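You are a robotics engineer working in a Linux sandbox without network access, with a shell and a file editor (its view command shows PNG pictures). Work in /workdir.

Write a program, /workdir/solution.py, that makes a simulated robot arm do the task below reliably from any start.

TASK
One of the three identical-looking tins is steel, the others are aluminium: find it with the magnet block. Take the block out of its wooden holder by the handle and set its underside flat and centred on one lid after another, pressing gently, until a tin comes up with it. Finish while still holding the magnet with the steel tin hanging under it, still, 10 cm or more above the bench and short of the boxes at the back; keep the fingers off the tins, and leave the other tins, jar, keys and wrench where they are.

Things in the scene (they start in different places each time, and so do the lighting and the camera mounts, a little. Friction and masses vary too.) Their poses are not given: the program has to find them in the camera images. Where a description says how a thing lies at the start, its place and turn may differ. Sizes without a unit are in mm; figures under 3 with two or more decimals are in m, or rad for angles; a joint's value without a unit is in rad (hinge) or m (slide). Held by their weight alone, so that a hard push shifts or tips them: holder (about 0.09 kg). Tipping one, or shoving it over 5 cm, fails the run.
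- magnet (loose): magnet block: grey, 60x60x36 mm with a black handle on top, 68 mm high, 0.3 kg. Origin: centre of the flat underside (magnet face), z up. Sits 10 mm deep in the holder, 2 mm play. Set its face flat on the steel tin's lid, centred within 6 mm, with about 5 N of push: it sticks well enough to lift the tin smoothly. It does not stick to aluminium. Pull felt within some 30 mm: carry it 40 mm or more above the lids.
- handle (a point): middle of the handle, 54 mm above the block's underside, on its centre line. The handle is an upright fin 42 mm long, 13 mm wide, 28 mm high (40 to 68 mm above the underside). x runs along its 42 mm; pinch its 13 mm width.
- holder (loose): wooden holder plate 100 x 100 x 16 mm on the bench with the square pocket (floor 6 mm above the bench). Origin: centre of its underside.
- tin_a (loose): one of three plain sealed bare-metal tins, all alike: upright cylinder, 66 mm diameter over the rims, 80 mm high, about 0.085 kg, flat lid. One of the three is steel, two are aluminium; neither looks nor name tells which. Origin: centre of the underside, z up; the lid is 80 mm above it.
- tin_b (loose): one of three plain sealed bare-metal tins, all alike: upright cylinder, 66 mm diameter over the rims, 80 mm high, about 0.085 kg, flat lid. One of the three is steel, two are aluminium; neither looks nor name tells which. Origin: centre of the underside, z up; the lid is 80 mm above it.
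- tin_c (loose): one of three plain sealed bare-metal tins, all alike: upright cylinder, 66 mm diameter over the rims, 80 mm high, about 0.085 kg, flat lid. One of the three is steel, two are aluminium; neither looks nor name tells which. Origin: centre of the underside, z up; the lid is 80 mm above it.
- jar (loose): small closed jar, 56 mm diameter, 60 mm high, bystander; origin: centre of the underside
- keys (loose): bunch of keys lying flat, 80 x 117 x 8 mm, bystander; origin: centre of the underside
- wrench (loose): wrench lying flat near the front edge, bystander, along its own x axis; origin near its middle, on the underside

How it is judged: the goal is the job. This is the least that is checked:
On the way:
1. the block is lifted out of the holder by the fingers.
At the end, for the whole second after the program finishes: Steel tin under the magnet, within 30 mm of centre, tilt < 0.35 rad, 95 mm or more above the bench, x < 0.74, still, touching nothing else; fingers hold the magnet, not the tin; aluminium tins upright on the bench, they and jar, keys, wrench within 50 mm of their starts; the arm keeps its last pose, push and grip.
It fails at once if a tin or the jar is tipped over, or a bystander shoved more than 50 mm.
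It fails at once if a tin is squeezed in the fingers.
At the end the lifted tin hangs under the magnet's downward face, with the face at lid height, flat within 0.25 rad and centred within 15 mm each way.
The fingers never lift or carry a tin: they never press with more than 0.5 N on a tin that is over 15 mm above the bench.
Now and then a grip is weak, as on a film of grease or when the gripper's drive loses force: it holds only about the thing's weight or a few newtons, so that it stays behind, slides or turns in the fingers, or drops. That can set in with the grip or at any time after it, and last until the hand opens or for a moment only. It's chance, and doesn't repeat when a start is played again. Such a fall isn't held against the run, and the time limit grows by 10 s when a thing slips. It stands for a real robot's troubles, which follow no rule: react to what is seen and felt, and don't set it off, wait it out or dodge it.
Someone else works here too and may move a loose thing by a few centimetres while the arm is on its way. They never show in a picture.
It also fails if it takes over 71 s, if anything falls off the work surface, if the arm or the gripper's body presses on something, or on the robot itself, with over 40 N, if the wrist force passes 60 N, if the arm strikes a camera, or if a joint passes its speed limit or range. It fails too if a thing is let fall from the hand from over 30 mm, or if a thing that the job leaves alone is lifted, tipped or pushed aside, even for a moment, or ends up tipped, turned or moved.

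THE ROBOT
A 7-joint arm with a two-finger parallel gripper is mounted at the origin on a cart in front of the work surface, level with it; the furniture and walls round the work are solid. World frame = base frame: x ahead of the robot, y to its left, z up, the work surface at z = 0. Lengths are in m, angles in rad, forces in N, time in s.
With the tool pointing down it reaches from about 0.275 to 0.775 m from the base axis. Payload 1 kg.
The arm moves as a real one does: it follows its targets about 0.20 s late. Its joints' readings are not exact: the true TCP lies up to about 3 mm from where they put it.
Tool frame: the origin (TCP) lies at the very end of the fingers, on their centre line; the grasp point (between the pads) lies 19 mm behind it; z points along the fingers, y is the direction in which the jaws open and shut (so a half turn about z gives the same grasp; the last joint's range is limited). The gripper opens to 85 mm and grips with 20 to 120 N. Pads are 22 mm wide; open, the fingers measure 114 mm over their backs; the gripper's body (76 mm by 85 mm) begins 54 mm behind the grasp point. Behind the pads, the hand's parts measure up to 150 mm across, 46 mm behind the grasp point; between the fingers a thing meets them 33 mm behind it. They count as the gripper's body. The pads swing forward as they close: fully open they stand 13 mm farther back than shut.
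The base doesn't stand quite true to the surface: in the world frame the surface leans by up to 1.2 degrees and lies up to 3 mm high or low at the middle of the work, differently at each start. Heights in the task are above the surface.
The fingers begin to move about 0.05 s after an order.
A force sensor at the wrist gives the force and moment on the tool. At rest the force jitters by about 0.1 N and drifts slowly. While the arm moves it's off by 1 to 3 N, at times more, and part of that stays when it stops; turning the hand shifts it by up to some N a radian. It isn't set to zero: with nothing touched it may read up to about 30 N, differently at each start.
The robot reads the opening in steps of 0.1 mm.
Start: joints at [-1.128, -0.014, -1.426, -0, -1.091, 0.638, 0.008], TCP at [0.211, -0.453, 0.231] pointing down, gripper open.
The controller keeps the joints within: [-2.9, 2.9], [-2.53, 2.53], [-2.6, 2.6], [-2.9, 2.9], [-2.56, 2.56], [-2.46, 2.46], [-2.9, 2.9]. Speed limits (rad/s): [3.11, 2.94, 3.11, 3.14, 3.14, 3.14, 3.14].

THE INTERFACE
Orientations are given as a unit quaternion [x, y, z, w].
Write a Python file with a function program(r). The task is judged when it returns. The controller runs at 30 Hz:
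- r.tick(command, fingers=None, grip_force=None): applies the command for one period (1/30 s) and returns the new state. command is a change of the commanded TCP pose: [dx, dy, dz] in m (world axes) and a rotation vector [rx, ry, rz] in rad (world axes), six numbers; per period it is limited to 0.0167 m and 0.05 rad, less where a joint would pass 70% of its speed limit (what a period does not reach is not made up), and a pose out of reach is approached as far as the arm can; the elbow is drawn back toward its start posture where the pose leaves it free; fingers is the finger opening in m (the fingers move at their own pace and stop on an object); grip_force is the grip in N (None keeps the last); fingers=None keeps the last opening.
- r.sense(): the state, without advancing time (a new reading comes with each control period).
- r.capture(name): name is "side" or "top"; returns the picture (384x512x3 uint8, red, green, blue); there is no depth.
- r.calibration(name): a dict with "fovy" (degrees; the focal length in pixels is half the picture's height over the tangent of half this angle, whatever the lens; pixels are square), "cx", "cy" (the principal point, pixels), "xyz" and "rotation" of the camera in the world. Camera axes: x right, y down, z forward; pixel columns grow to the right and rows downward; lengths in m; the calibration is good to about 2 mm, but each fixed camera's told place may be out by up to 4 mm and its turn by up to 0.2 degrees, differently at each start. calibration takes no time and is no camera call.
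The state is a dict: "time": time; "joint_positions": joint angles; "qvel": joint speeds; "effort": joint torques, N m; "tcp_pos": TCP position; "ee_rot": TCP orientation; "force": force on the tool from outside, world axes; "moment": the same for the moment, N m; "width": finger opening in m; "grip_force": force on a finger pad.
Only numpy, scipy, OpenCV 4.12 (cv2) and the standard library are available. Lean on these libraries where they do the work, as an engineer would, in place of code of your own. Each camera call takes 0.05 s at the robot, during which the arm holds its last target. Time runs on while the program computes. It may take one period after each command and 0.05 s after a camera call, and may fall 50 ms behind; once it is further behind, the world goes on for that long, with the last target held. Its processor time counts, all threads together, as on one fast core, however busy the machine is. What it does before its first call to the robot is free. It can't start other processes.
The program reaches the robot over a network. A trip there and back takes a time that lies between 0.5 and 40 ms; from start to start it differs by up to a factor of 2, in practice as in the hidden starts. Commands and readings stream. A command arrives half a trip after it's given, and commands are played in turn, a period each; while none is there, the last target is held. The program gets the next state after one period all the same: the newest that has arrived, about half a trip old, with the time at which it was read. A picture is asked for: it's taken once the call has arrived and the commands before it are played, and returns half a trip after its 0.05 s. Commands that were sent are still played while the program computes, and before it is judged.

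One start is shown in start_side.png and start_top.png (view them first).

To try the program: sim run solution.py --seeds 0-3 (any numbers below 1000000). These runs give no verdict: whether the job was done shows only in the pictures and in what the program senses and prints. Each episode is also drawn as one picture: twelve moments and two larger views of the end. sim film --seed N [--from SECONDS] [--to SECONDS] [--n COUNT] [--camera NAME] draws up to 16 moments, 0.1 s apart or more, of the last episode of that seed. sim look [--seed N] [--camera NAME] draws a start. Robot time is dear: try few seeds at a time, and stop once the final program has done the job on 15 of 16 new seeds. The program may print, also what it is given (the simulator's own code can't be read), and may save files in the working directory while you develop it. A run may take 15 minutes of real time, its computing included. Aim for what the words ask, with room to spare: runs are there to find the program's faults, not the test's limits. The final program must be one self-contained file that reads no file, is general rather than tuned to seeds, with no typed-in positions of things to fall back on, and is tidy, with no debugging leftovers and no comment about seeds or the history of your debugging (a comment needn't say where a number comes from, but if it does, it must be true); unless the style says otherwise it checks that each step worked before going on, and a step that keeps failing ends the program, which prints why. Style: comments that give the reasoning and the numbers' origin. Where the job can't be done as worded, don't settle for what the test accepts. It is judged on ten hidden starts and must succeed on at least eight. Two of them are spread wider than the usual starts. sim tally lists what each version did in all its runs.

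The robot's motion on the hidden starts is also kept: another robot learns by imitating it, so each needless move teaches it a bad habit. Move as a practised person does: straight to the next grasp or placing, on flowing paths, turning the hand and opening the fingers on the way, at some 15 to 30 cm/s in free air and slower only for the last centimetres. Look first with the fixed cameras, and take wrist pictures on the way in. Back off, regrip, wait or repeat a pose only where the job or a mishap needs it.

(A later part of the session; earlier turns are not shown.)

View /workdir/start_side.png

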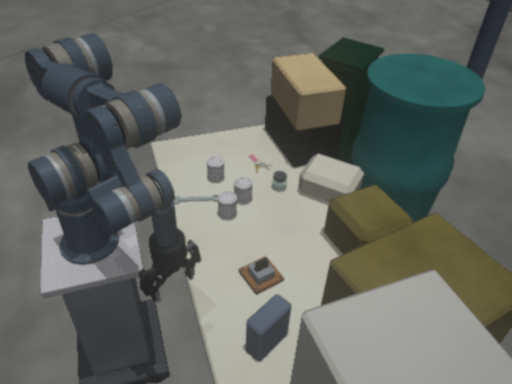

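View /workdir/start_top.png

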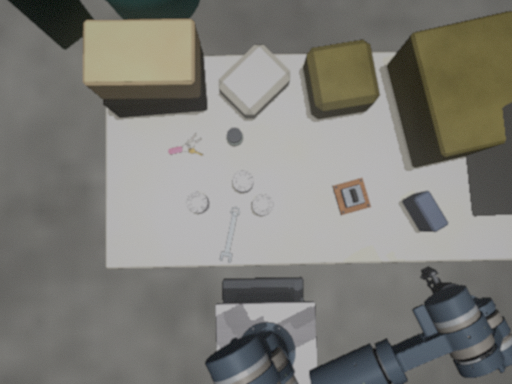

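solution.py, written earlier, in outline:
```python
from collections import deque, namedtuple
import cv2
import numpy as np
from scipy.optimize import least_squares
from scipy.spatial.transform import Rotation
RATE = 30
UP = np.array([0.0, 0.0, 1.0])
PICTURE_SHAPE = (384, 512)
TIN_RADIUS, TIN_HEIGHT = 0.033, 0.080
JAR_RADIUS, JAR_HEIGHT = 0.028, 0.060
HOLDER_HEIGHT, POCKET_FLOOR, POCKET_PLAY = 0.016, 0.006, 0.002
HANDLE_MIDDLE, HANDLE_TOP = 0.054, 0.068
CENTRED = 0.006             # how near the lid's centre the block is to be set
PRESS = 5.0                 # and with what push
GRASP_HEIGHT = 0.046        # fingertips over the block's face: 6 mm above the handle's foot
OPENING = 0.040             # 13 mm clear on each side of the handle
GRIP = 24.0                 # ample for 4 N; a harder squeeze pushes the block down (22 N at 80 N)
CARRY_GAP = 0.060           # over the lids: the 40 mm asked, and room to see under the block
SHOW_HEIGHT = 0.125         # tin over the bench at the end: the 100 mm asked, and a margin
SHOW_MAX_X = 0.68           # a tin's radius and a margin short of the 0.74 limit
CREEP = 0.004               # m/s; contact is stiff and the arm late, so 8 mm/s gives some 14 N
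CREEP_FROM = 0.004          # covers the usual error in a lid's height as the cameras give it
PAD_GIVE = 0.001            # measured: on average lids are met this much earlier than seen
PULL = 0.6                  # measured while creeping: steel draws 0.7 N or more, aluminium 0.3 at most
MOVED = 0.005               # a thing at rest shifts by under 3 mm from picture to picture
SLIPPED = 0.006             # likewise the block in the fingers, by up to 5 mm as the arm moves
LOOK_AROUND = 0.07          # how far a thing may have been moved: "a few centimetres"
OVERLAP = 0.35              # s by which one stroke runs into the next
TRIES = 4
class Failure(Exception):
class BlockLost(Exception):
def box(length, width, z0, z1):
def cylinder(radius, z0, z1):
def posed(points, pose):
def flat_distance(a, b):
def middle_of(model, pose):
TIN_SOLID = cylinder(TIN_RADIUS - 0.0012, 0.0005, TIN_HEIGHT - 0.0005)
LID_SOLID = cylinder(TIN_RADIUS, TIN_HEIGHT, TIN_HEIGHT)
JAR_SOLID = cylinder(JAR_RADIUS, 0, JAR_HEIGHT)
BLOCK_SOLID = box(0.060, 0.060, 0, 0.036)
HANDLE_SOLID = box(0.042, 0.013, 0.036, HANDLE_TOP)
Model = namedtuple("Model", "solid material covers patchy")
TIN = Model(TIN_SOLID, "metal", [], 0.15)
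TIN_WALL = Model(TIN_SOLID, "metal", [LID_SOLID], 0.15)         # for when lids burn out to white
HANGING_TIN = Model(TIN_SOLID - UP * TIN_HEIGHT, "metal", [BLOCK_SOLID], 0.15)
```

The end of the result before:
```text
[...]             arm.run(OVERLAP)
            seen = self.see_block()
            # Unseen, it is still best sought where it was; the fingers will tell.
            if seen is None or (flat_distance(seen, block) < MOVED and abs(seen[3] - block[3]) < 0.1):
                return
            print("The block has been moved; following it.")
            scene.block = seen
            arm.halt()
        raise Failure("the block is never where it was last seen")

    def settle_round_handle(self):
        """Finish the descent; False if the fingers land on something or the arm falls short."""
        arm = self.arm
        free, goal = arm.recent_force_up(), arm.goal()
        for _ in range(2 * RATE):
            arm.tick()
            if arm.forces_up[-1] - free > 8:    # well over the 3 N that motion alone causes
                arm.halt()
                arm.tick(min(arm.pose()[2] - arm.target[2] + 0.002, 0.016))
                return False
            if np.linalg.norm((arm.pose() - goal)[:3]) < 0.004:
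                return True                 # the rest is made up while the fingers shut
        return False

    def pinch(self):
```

```bash
cd /workdir && sim run solution.py --seeds 304-309
```

```text
seed 304: ran (11.53 s, 0.07 s of it while the program computed)
  peaks (forces smoothed over 0.04 s; joint_speed as a share of its limit): {'wrist_N': 7.97, 'joint_speed': 0.18}
  printed:
    The steel tin hangs under the magnet.
seed 305: ran (20.7 s)
  peaks (forces smoothed over 0.04 s; joint_speed as a share of its limit): {'wrist_N': 6.67, 'joint_speed': 0.18}; upsets: ['tin_a was moved 32 mm at 1.9 s']
  printed:
    The steel tin hangs under the magnet.
seed 306: ran (15.84 s)
  peaks (forces smoothed over 0.04 s; joint_speed as a share of its limit): {'wrist_N': 8.69, 'joint_speed': 0.24}; upsets: ['tin_a was moved 31 mm at 2.3 s']
  printed:
    The steel tin hangs under the magnet.
seed 307: ran (21.27 s, 0.09 s of it while the program computed)
  peaks (forces smoothed over 0.04 s; joint_speed as a share of its limit): {'wrist_N': 8.2, 'joint_speed': 0.21}
  printed:
    The steel tin hangs under the magnet.
seed 308: ran (21.86 s, 0.08 s of it while the program computed)
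  peaks (forces smoothed over 0.04 s; joint_speed as a share of its limit): {'wrist_N': 10.54, 'joint_speed': 0.2}; upsets: ['tin_a was moved 21 mm at 5.9 s']
  printed:
    The tin has been moved; following it.
    The steel tin hangs under the magnet.
seed 309: ran (11.82 s, 0.07 s of it while the program computed)
  peaks (forces smoothed over 0.04 s; joint_speed as a share of its limit): {'wrist_N': 5.62, 'joint_speed': 0.17}
  printed:
    The steel tin hangs under the magnet.
seed 304 drawn, picture: /workdir/pics/film_120_304.png
seed 305 drawn, picture: /workdir/pics/film_120_305.png
seed 306 drawn, picture: /workdir/pics/film_120_306.png
seed 307 drawn, picture: /workdir/pics/film_120_307.png
seed 308 drawn, picture: /workdir/pics/film_120_308.png
seed 309 drawn, picture: /workdir/pics/film_120_309.png
6 run
```

```bash
cd /workdir && sim run solution.py --seeds 310-315
```

```text
seed 310: ran (17.97 s, 0.15 s of it while the program computed)
  peaks (forces smoothed over 0.04 s; joint_speed as a share of its limit): {'wrist_N': 7.35, 'joint_speed': 0.17}
  printed:
    The steel tin hangs under the magnet.
seed 311: ran (21.08 s, 0.09 s of it while the program computed)
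  peaks (forces smoothed over 0.04 s; joint_speed as a share of its limit): {'wrist_N': 9.37, 'joint_speed': 0.21}
  printed:
    The steel tin hangs under the magnet.
seed 312: ran (11.82 s, 0.09 s of it while the program computed)
  peaks (forces smoothed over 0.04 s; joint_speed as a share of its limit): {'wrist_N': 8.54, 'joint_speed': 0.19}
  printed:
    The steel tin hangs under the magnet.
seed 313: ran (11.76 s, 0.06 s of it while the program computed)
  peaks (forces smoothed over 0.04 s; joint_speed as a share of its limit): {'wrist_N': 7.07, 'joint_speed': 0.19}; upsets: ['tin_a was moved 16 mm at 5.8 s']
  printed:
    The steel tin hangs under the magnet.
seed 314: ran (12.22 s)
  peaks (forces smoothed over 0.04 s; joint_speed as a share of its limit): {'wrist_N': 5.62, 'joint_speed': 0.16}; upsets: ['tin_a was moved 18 mm at 7.2 s']
  printed:
    The steel tin hangs under the magnet.
seed 315: ran (15.51 s, 0.08 s of it while the program computed)
  peaks (forces smoothed over 0.04 s; joint_speed as a share of its limit): {'wrist_N': 7.43, 'joint_speed': 0.19}
  printed:
    The steel tin hangs under the magnet.
seed 310 drawn, picture: /workdir/pics/film_126_310.png
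seed 311 drawn, picture: /workdir/pics/film_126_311.png
seed 312 drawn, picture: /workdir/pics/film_126_312.png
seed 313 drawn, picture: /workdir/pics/film_126_313.png
seed 314 drawn, picture: /workdir/pics/film_126_314.png
seed 315 drawn, picture: /workdir/pics/film_126_315.png
6 run
```

```bash
cd /workdir && python3 -c "
import cv2,glob,numpy as np
ims=[]
for s in range(300,316):
    f=sorted(glob.glob(f'pics/film_*_{s}.png'))[-1]
    im=cv2.imread(f)[675:,600:]
    c=im[60:400,160:460]
    c=cv2.resize(c,None,fx=1.6,fy=1.6,interpolation=cv2.INTER_CUBIC)
    cv2.putText(c,str(s),(5,25),0,0.9,(0,255,255),2)
    ims.append(c)
for k in (0,1):
    cv2.imwrite(f'pics/end{k}.png',np.vstack([np.hstack(ims[8*k+4*r:8*k+4*r+4]) for r in (0,1)]))
"; sim tally
```

View /workdir/pics/end0.png

View /workdir/pics/end1.png

View /workdir/pics/film_126_314.png

```text
versions 1-5: 42 runs
version 6, dev.py: 2 runs, on seeds 8-9; peak wrist force 7 N, highest fall 0 mm, largest shift of a thing to be left alone 0 mm
version 7, dev.py: 1 runs, on seeds 5; peak wrist force 8 N, highest fall 0 mm, largest shift of a thing to be left alone 0 mm
version 8, dev.py: 1 runs, on seeds 10; peak wrist force 6 N, highest fall 5 mm, largest shift of a thing to be left alone 0 mm
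version 9, dev.py: 1 runs, on seeds 11; peak wrist force 47 N, highest fall 1 mm, largest shift of a thing to be left alone 0 mm
version 10, dev.py: 2 runs, on seeds 10,12; peak wrist force 12 N, highest fall 4 mm, largest shift of a thing to be left alone 0 mm
version 11, dev.py: 1 runs, on seeds 11; peak wrist force 8 N, highest fall 1 mm, largest shift of a thing to be left alone 0 mm
version 12, dev.py: 4 runs, on seeds 4,114,117,175; peak wrist force 9 N, highest fall 0 mm, largest shift of a thing to be left alone 0 mm
version 13, dev.py: 8 runs, on seeds 20-27; peak wrist force 10 N, highest fall 0 mm, largest shift of a thing to be left alone 0 mm
version 14, grab.py: 40 runs, on seeds 180-219; peak wrist force 0 N, highest fall 0 mm, largest shift of a thing to be left alone 0 mm
version 15, dev.py: 6 runs, on seeds 20,24,186,200-202; peak wrist force 10 N, highest fall 0 mm, largest shift of a thing to be left alone 0 mm
version 16, dev.py: 2 runs, on seeds 20,140; peak wrist force 10 N, highest fall 0 mm, largest shift of a thing to be left alone 0 mm
version 17, solution.py as it stands: 16 runs, on seeds 300-315; peak wrist force 10 N, highest fall 0 mm, largest shift of a thing to be left alone 0 mm
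```

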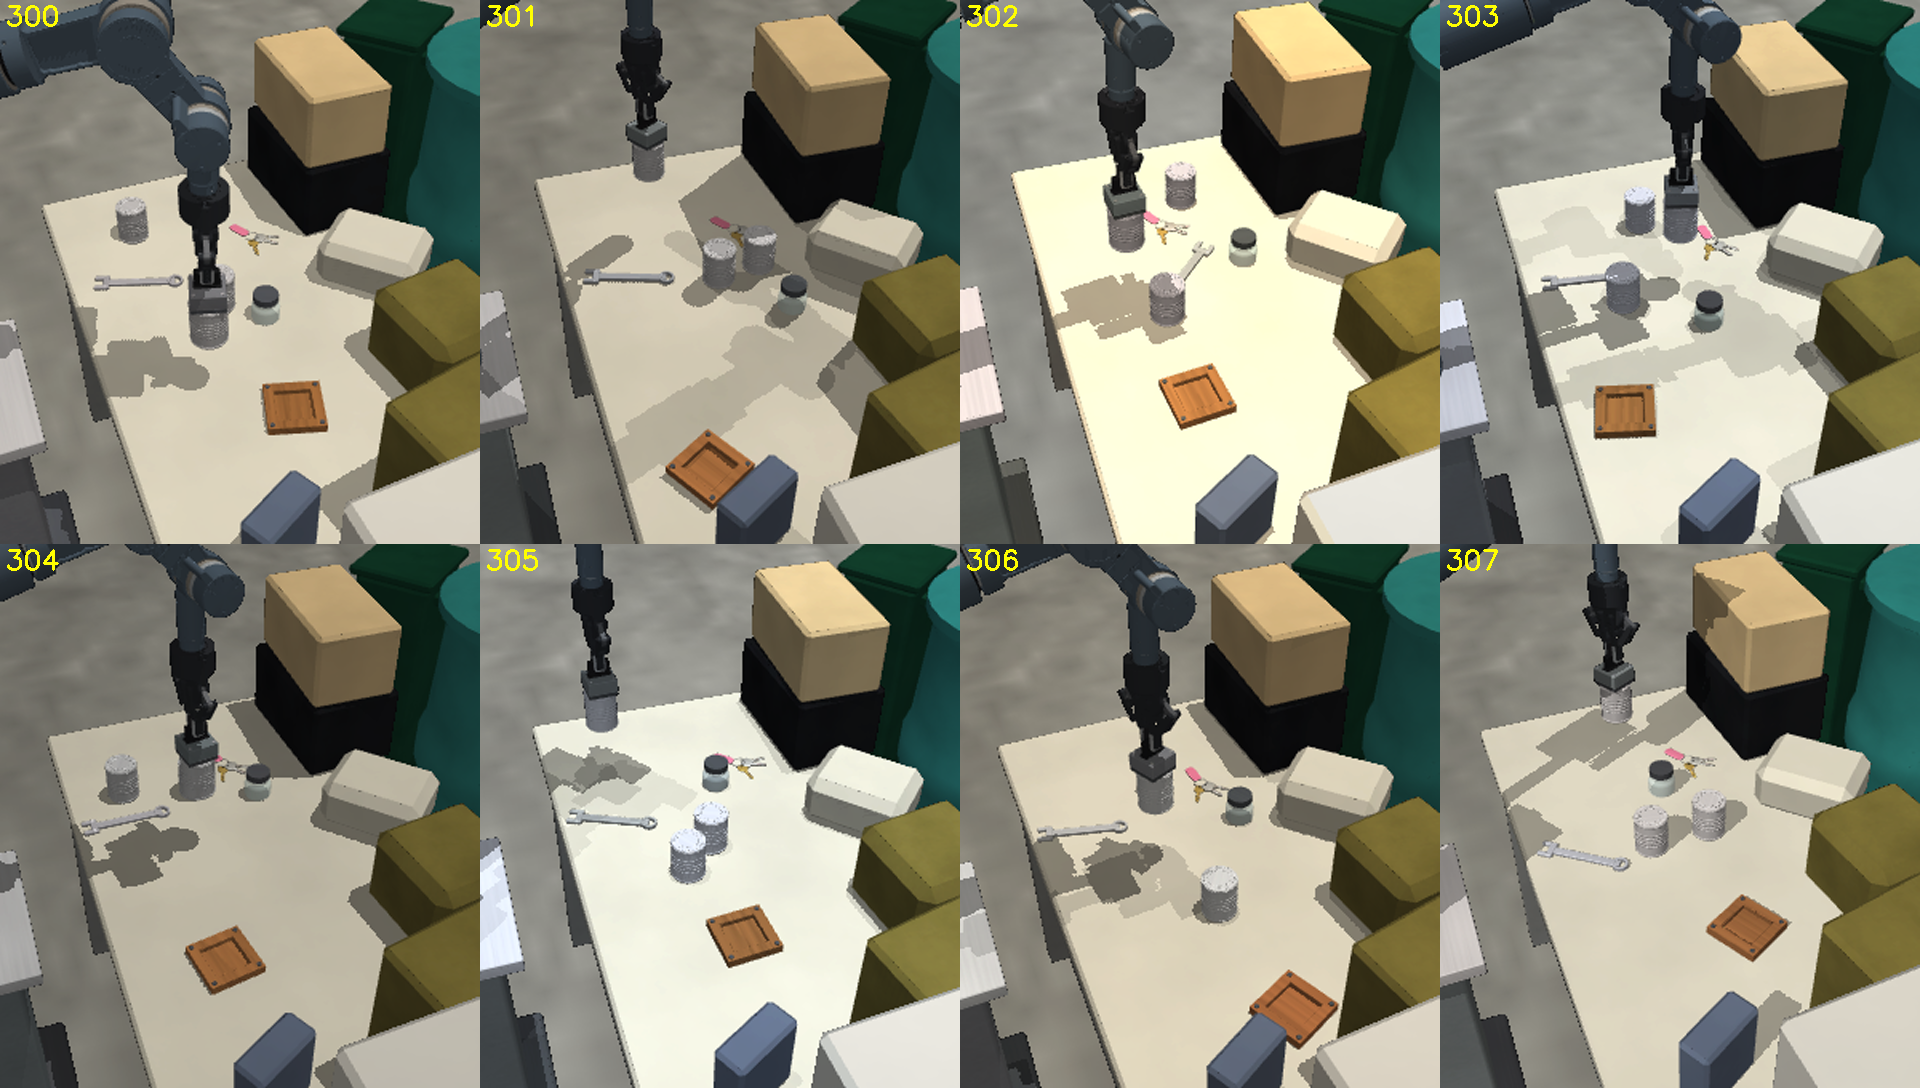

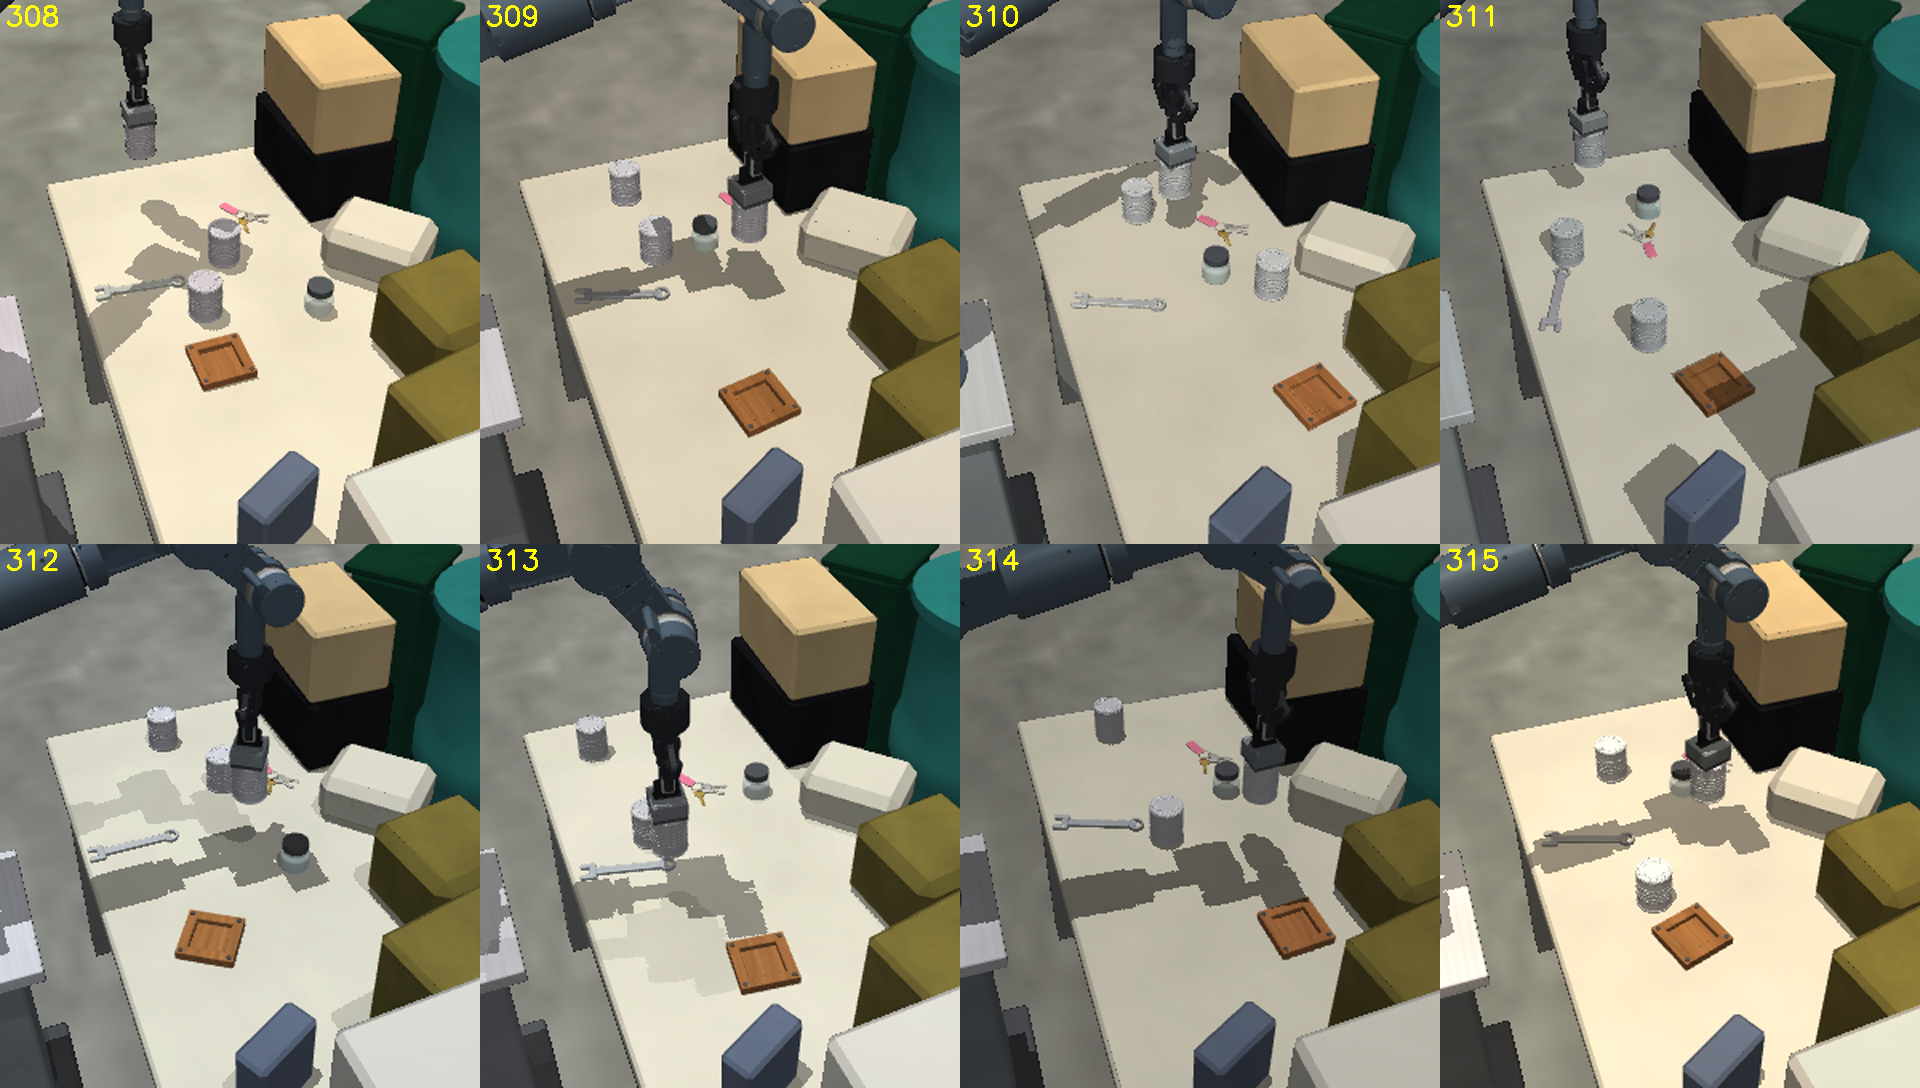

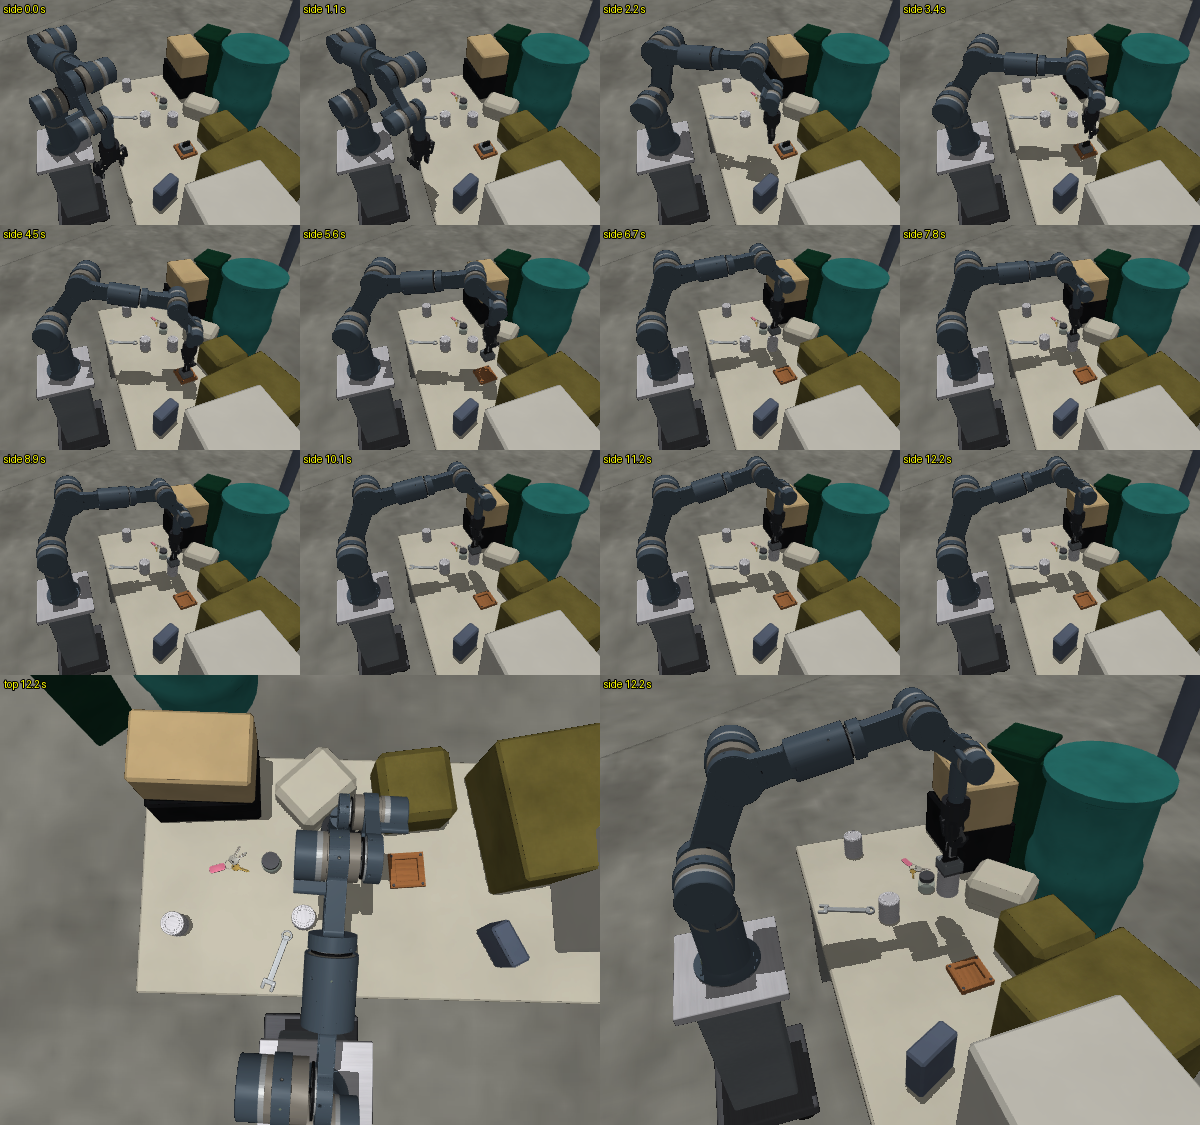

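```bash
cd /workdir && python3 -c "
import cv2,glob,numpy as np
tops=[];z=[]
for s,(x,y) in ((304,(283,212)),(306,(280,208)),(313,(277,232)),(314,(349,202))):
    im=cv2.imread(sorted(glob.glob(f'pics/film_*_{s}.png'))[-1])
    t=im[675:,:600][:, 100:550].copy(); cv2.putText(t,str(s),(5,25),0,0.9,(0,255,255),2); tops.append(t)
    z.append(cv2.resize(im[675:,600:][y-45:y+45,x-45:x+45],(450,450),interpolation=cv2.INTER_CUBIC))
cv2.imwrite('pics/end2.png',np.vstack([np.hstack(tops),np.hstack(z)]))
"; sim film --seed 304 --from 0 --to 11.5 --n 6 --camera top; sim film --seed 306 --from 0 --to 15.8 --n 9 --camera top
```

View /workdir/pics/end2.png

```text
picture: /workdir/pics/part_0_304.png
picture: /workdir/pics/part_1_306.png
```

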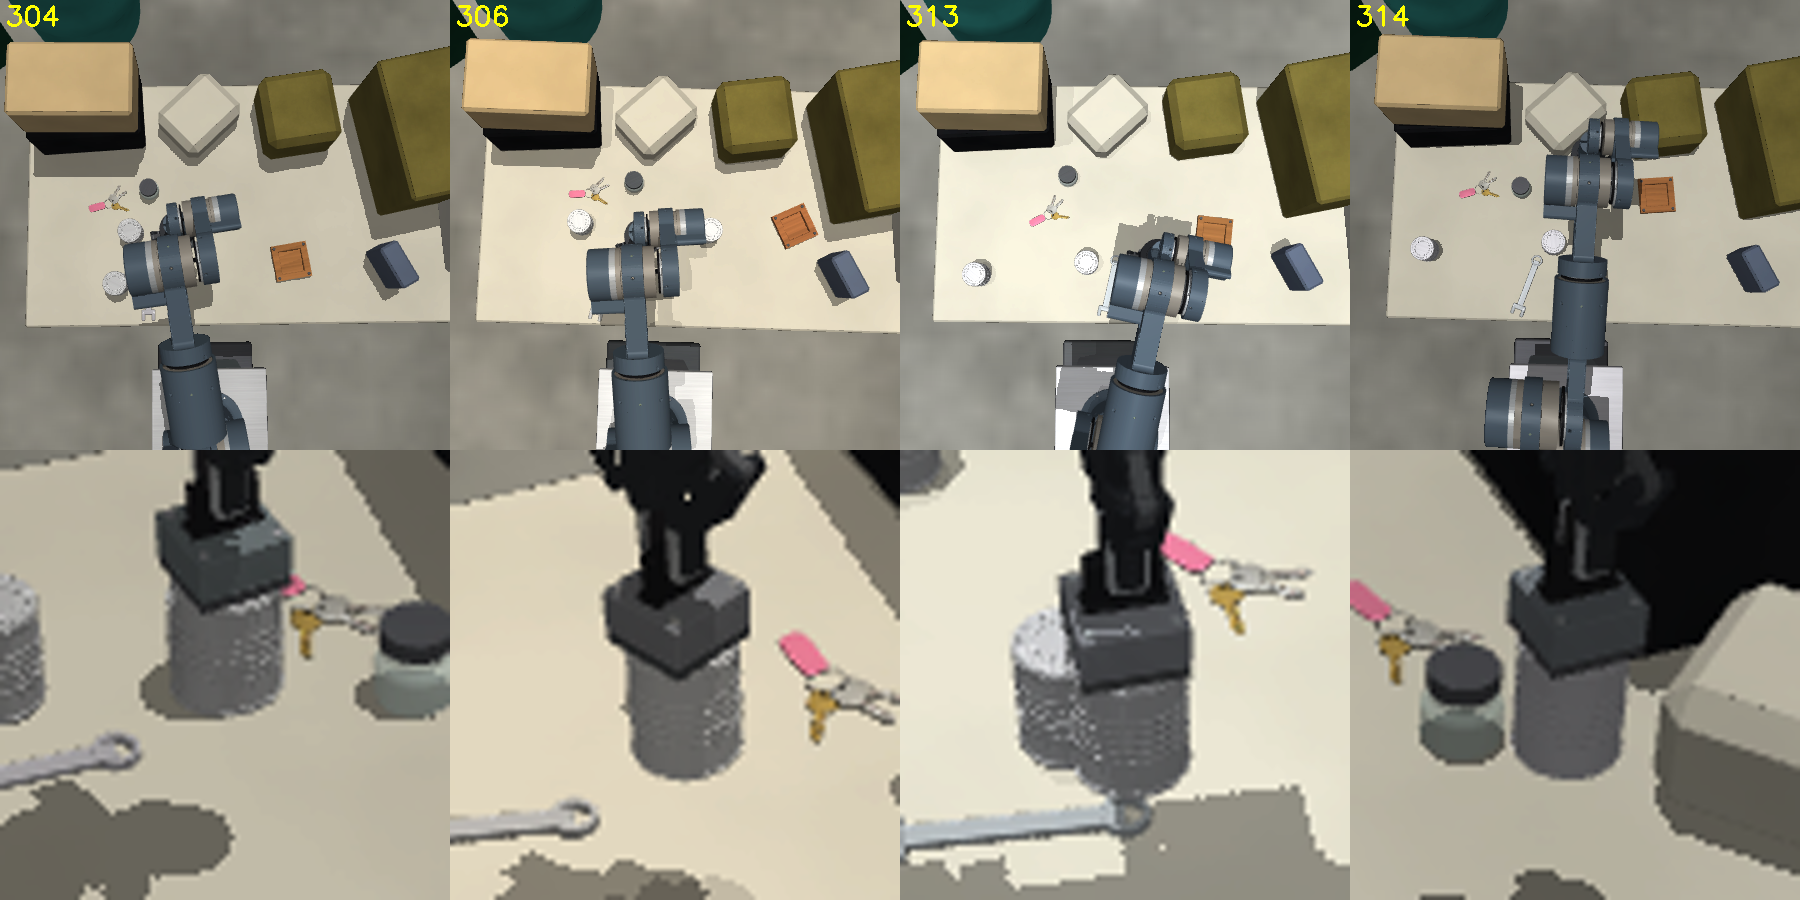

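```bash
cd /workdir && python3 - <<'E'
import ast, inspect, builtins, symtable, numpy as np, collections, cv2
import solution as S
src=open('solution.py').read(); t=ast.parse(src)
defined={n.name for n in ast.walk(t) if isinstance(n,(ast.FunctionDef,ast.ClassDef))}
defined|={n.attr for n in ast.walk(t) if isinstance(n,ast.Attribute) and isinstance(n.ctx,ast.Store)}
defined|=set(S.Model._fields)|set(dir(S.Picture))
lib=set(dir(np))|set(dir(np.ndarray))|set(dir(np.linalg))|set(dir(cv2))|set(dir(list))|set(dir(dict))|set(dir(S.Rotation))|{'x','tick','sense','capture','calibration'}
print('unknown attrs',{n.attr for n in ast.walk(t) if isinstance(n,ast.Attribute)}-defined-lib)
def walk(tb):
    for s in tb.get_symbols():
        if s.is_global() and s.is_referenced() and not hasattr(S,s.get_name()) and not hasattr(builtins,s.get_name()): print('undefined',s.get_name())
    for c in tb.get_children(): walk(c)
walk(symtable.symtable(src,'s','exec'))
M={}
for C in (S.Camera,S.Picture,S.Scene,S.Arm,S.Job):
    for k,v in vars(C).items():
        if inspect.isfunction(v): M.setdefault(k,[]).append(inspect.signature(v))
for n in ast.walk(t):
    if isinstance(n,ast.Call) and isinstance(n.func,ast.Attribute) and n.func.attr in M and 'robot' not in ast.unparse(n.func):
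        ok=False
        for sig in M[n.func.attr]:
            try: sig.bind(None,*n.args,**{k.arg:0 for k in n.keywords}); ok=True
            except TypeError: pass
        if not ok: print('bad call',n.lineno,ast.unparse(n))
E
grep -niE "seed|debug|open\(|todo" solution.py; wc -l solution.py; sim tally | tail -1
```

```text
unknown attrs set()
1053 solution.py
version 17, solution.py as it stands: 16 runs, on seeds 300-315; peak wrist force 10 N, highest fall 0 mm, largest shift of a thing to be left alone 0 mm
```

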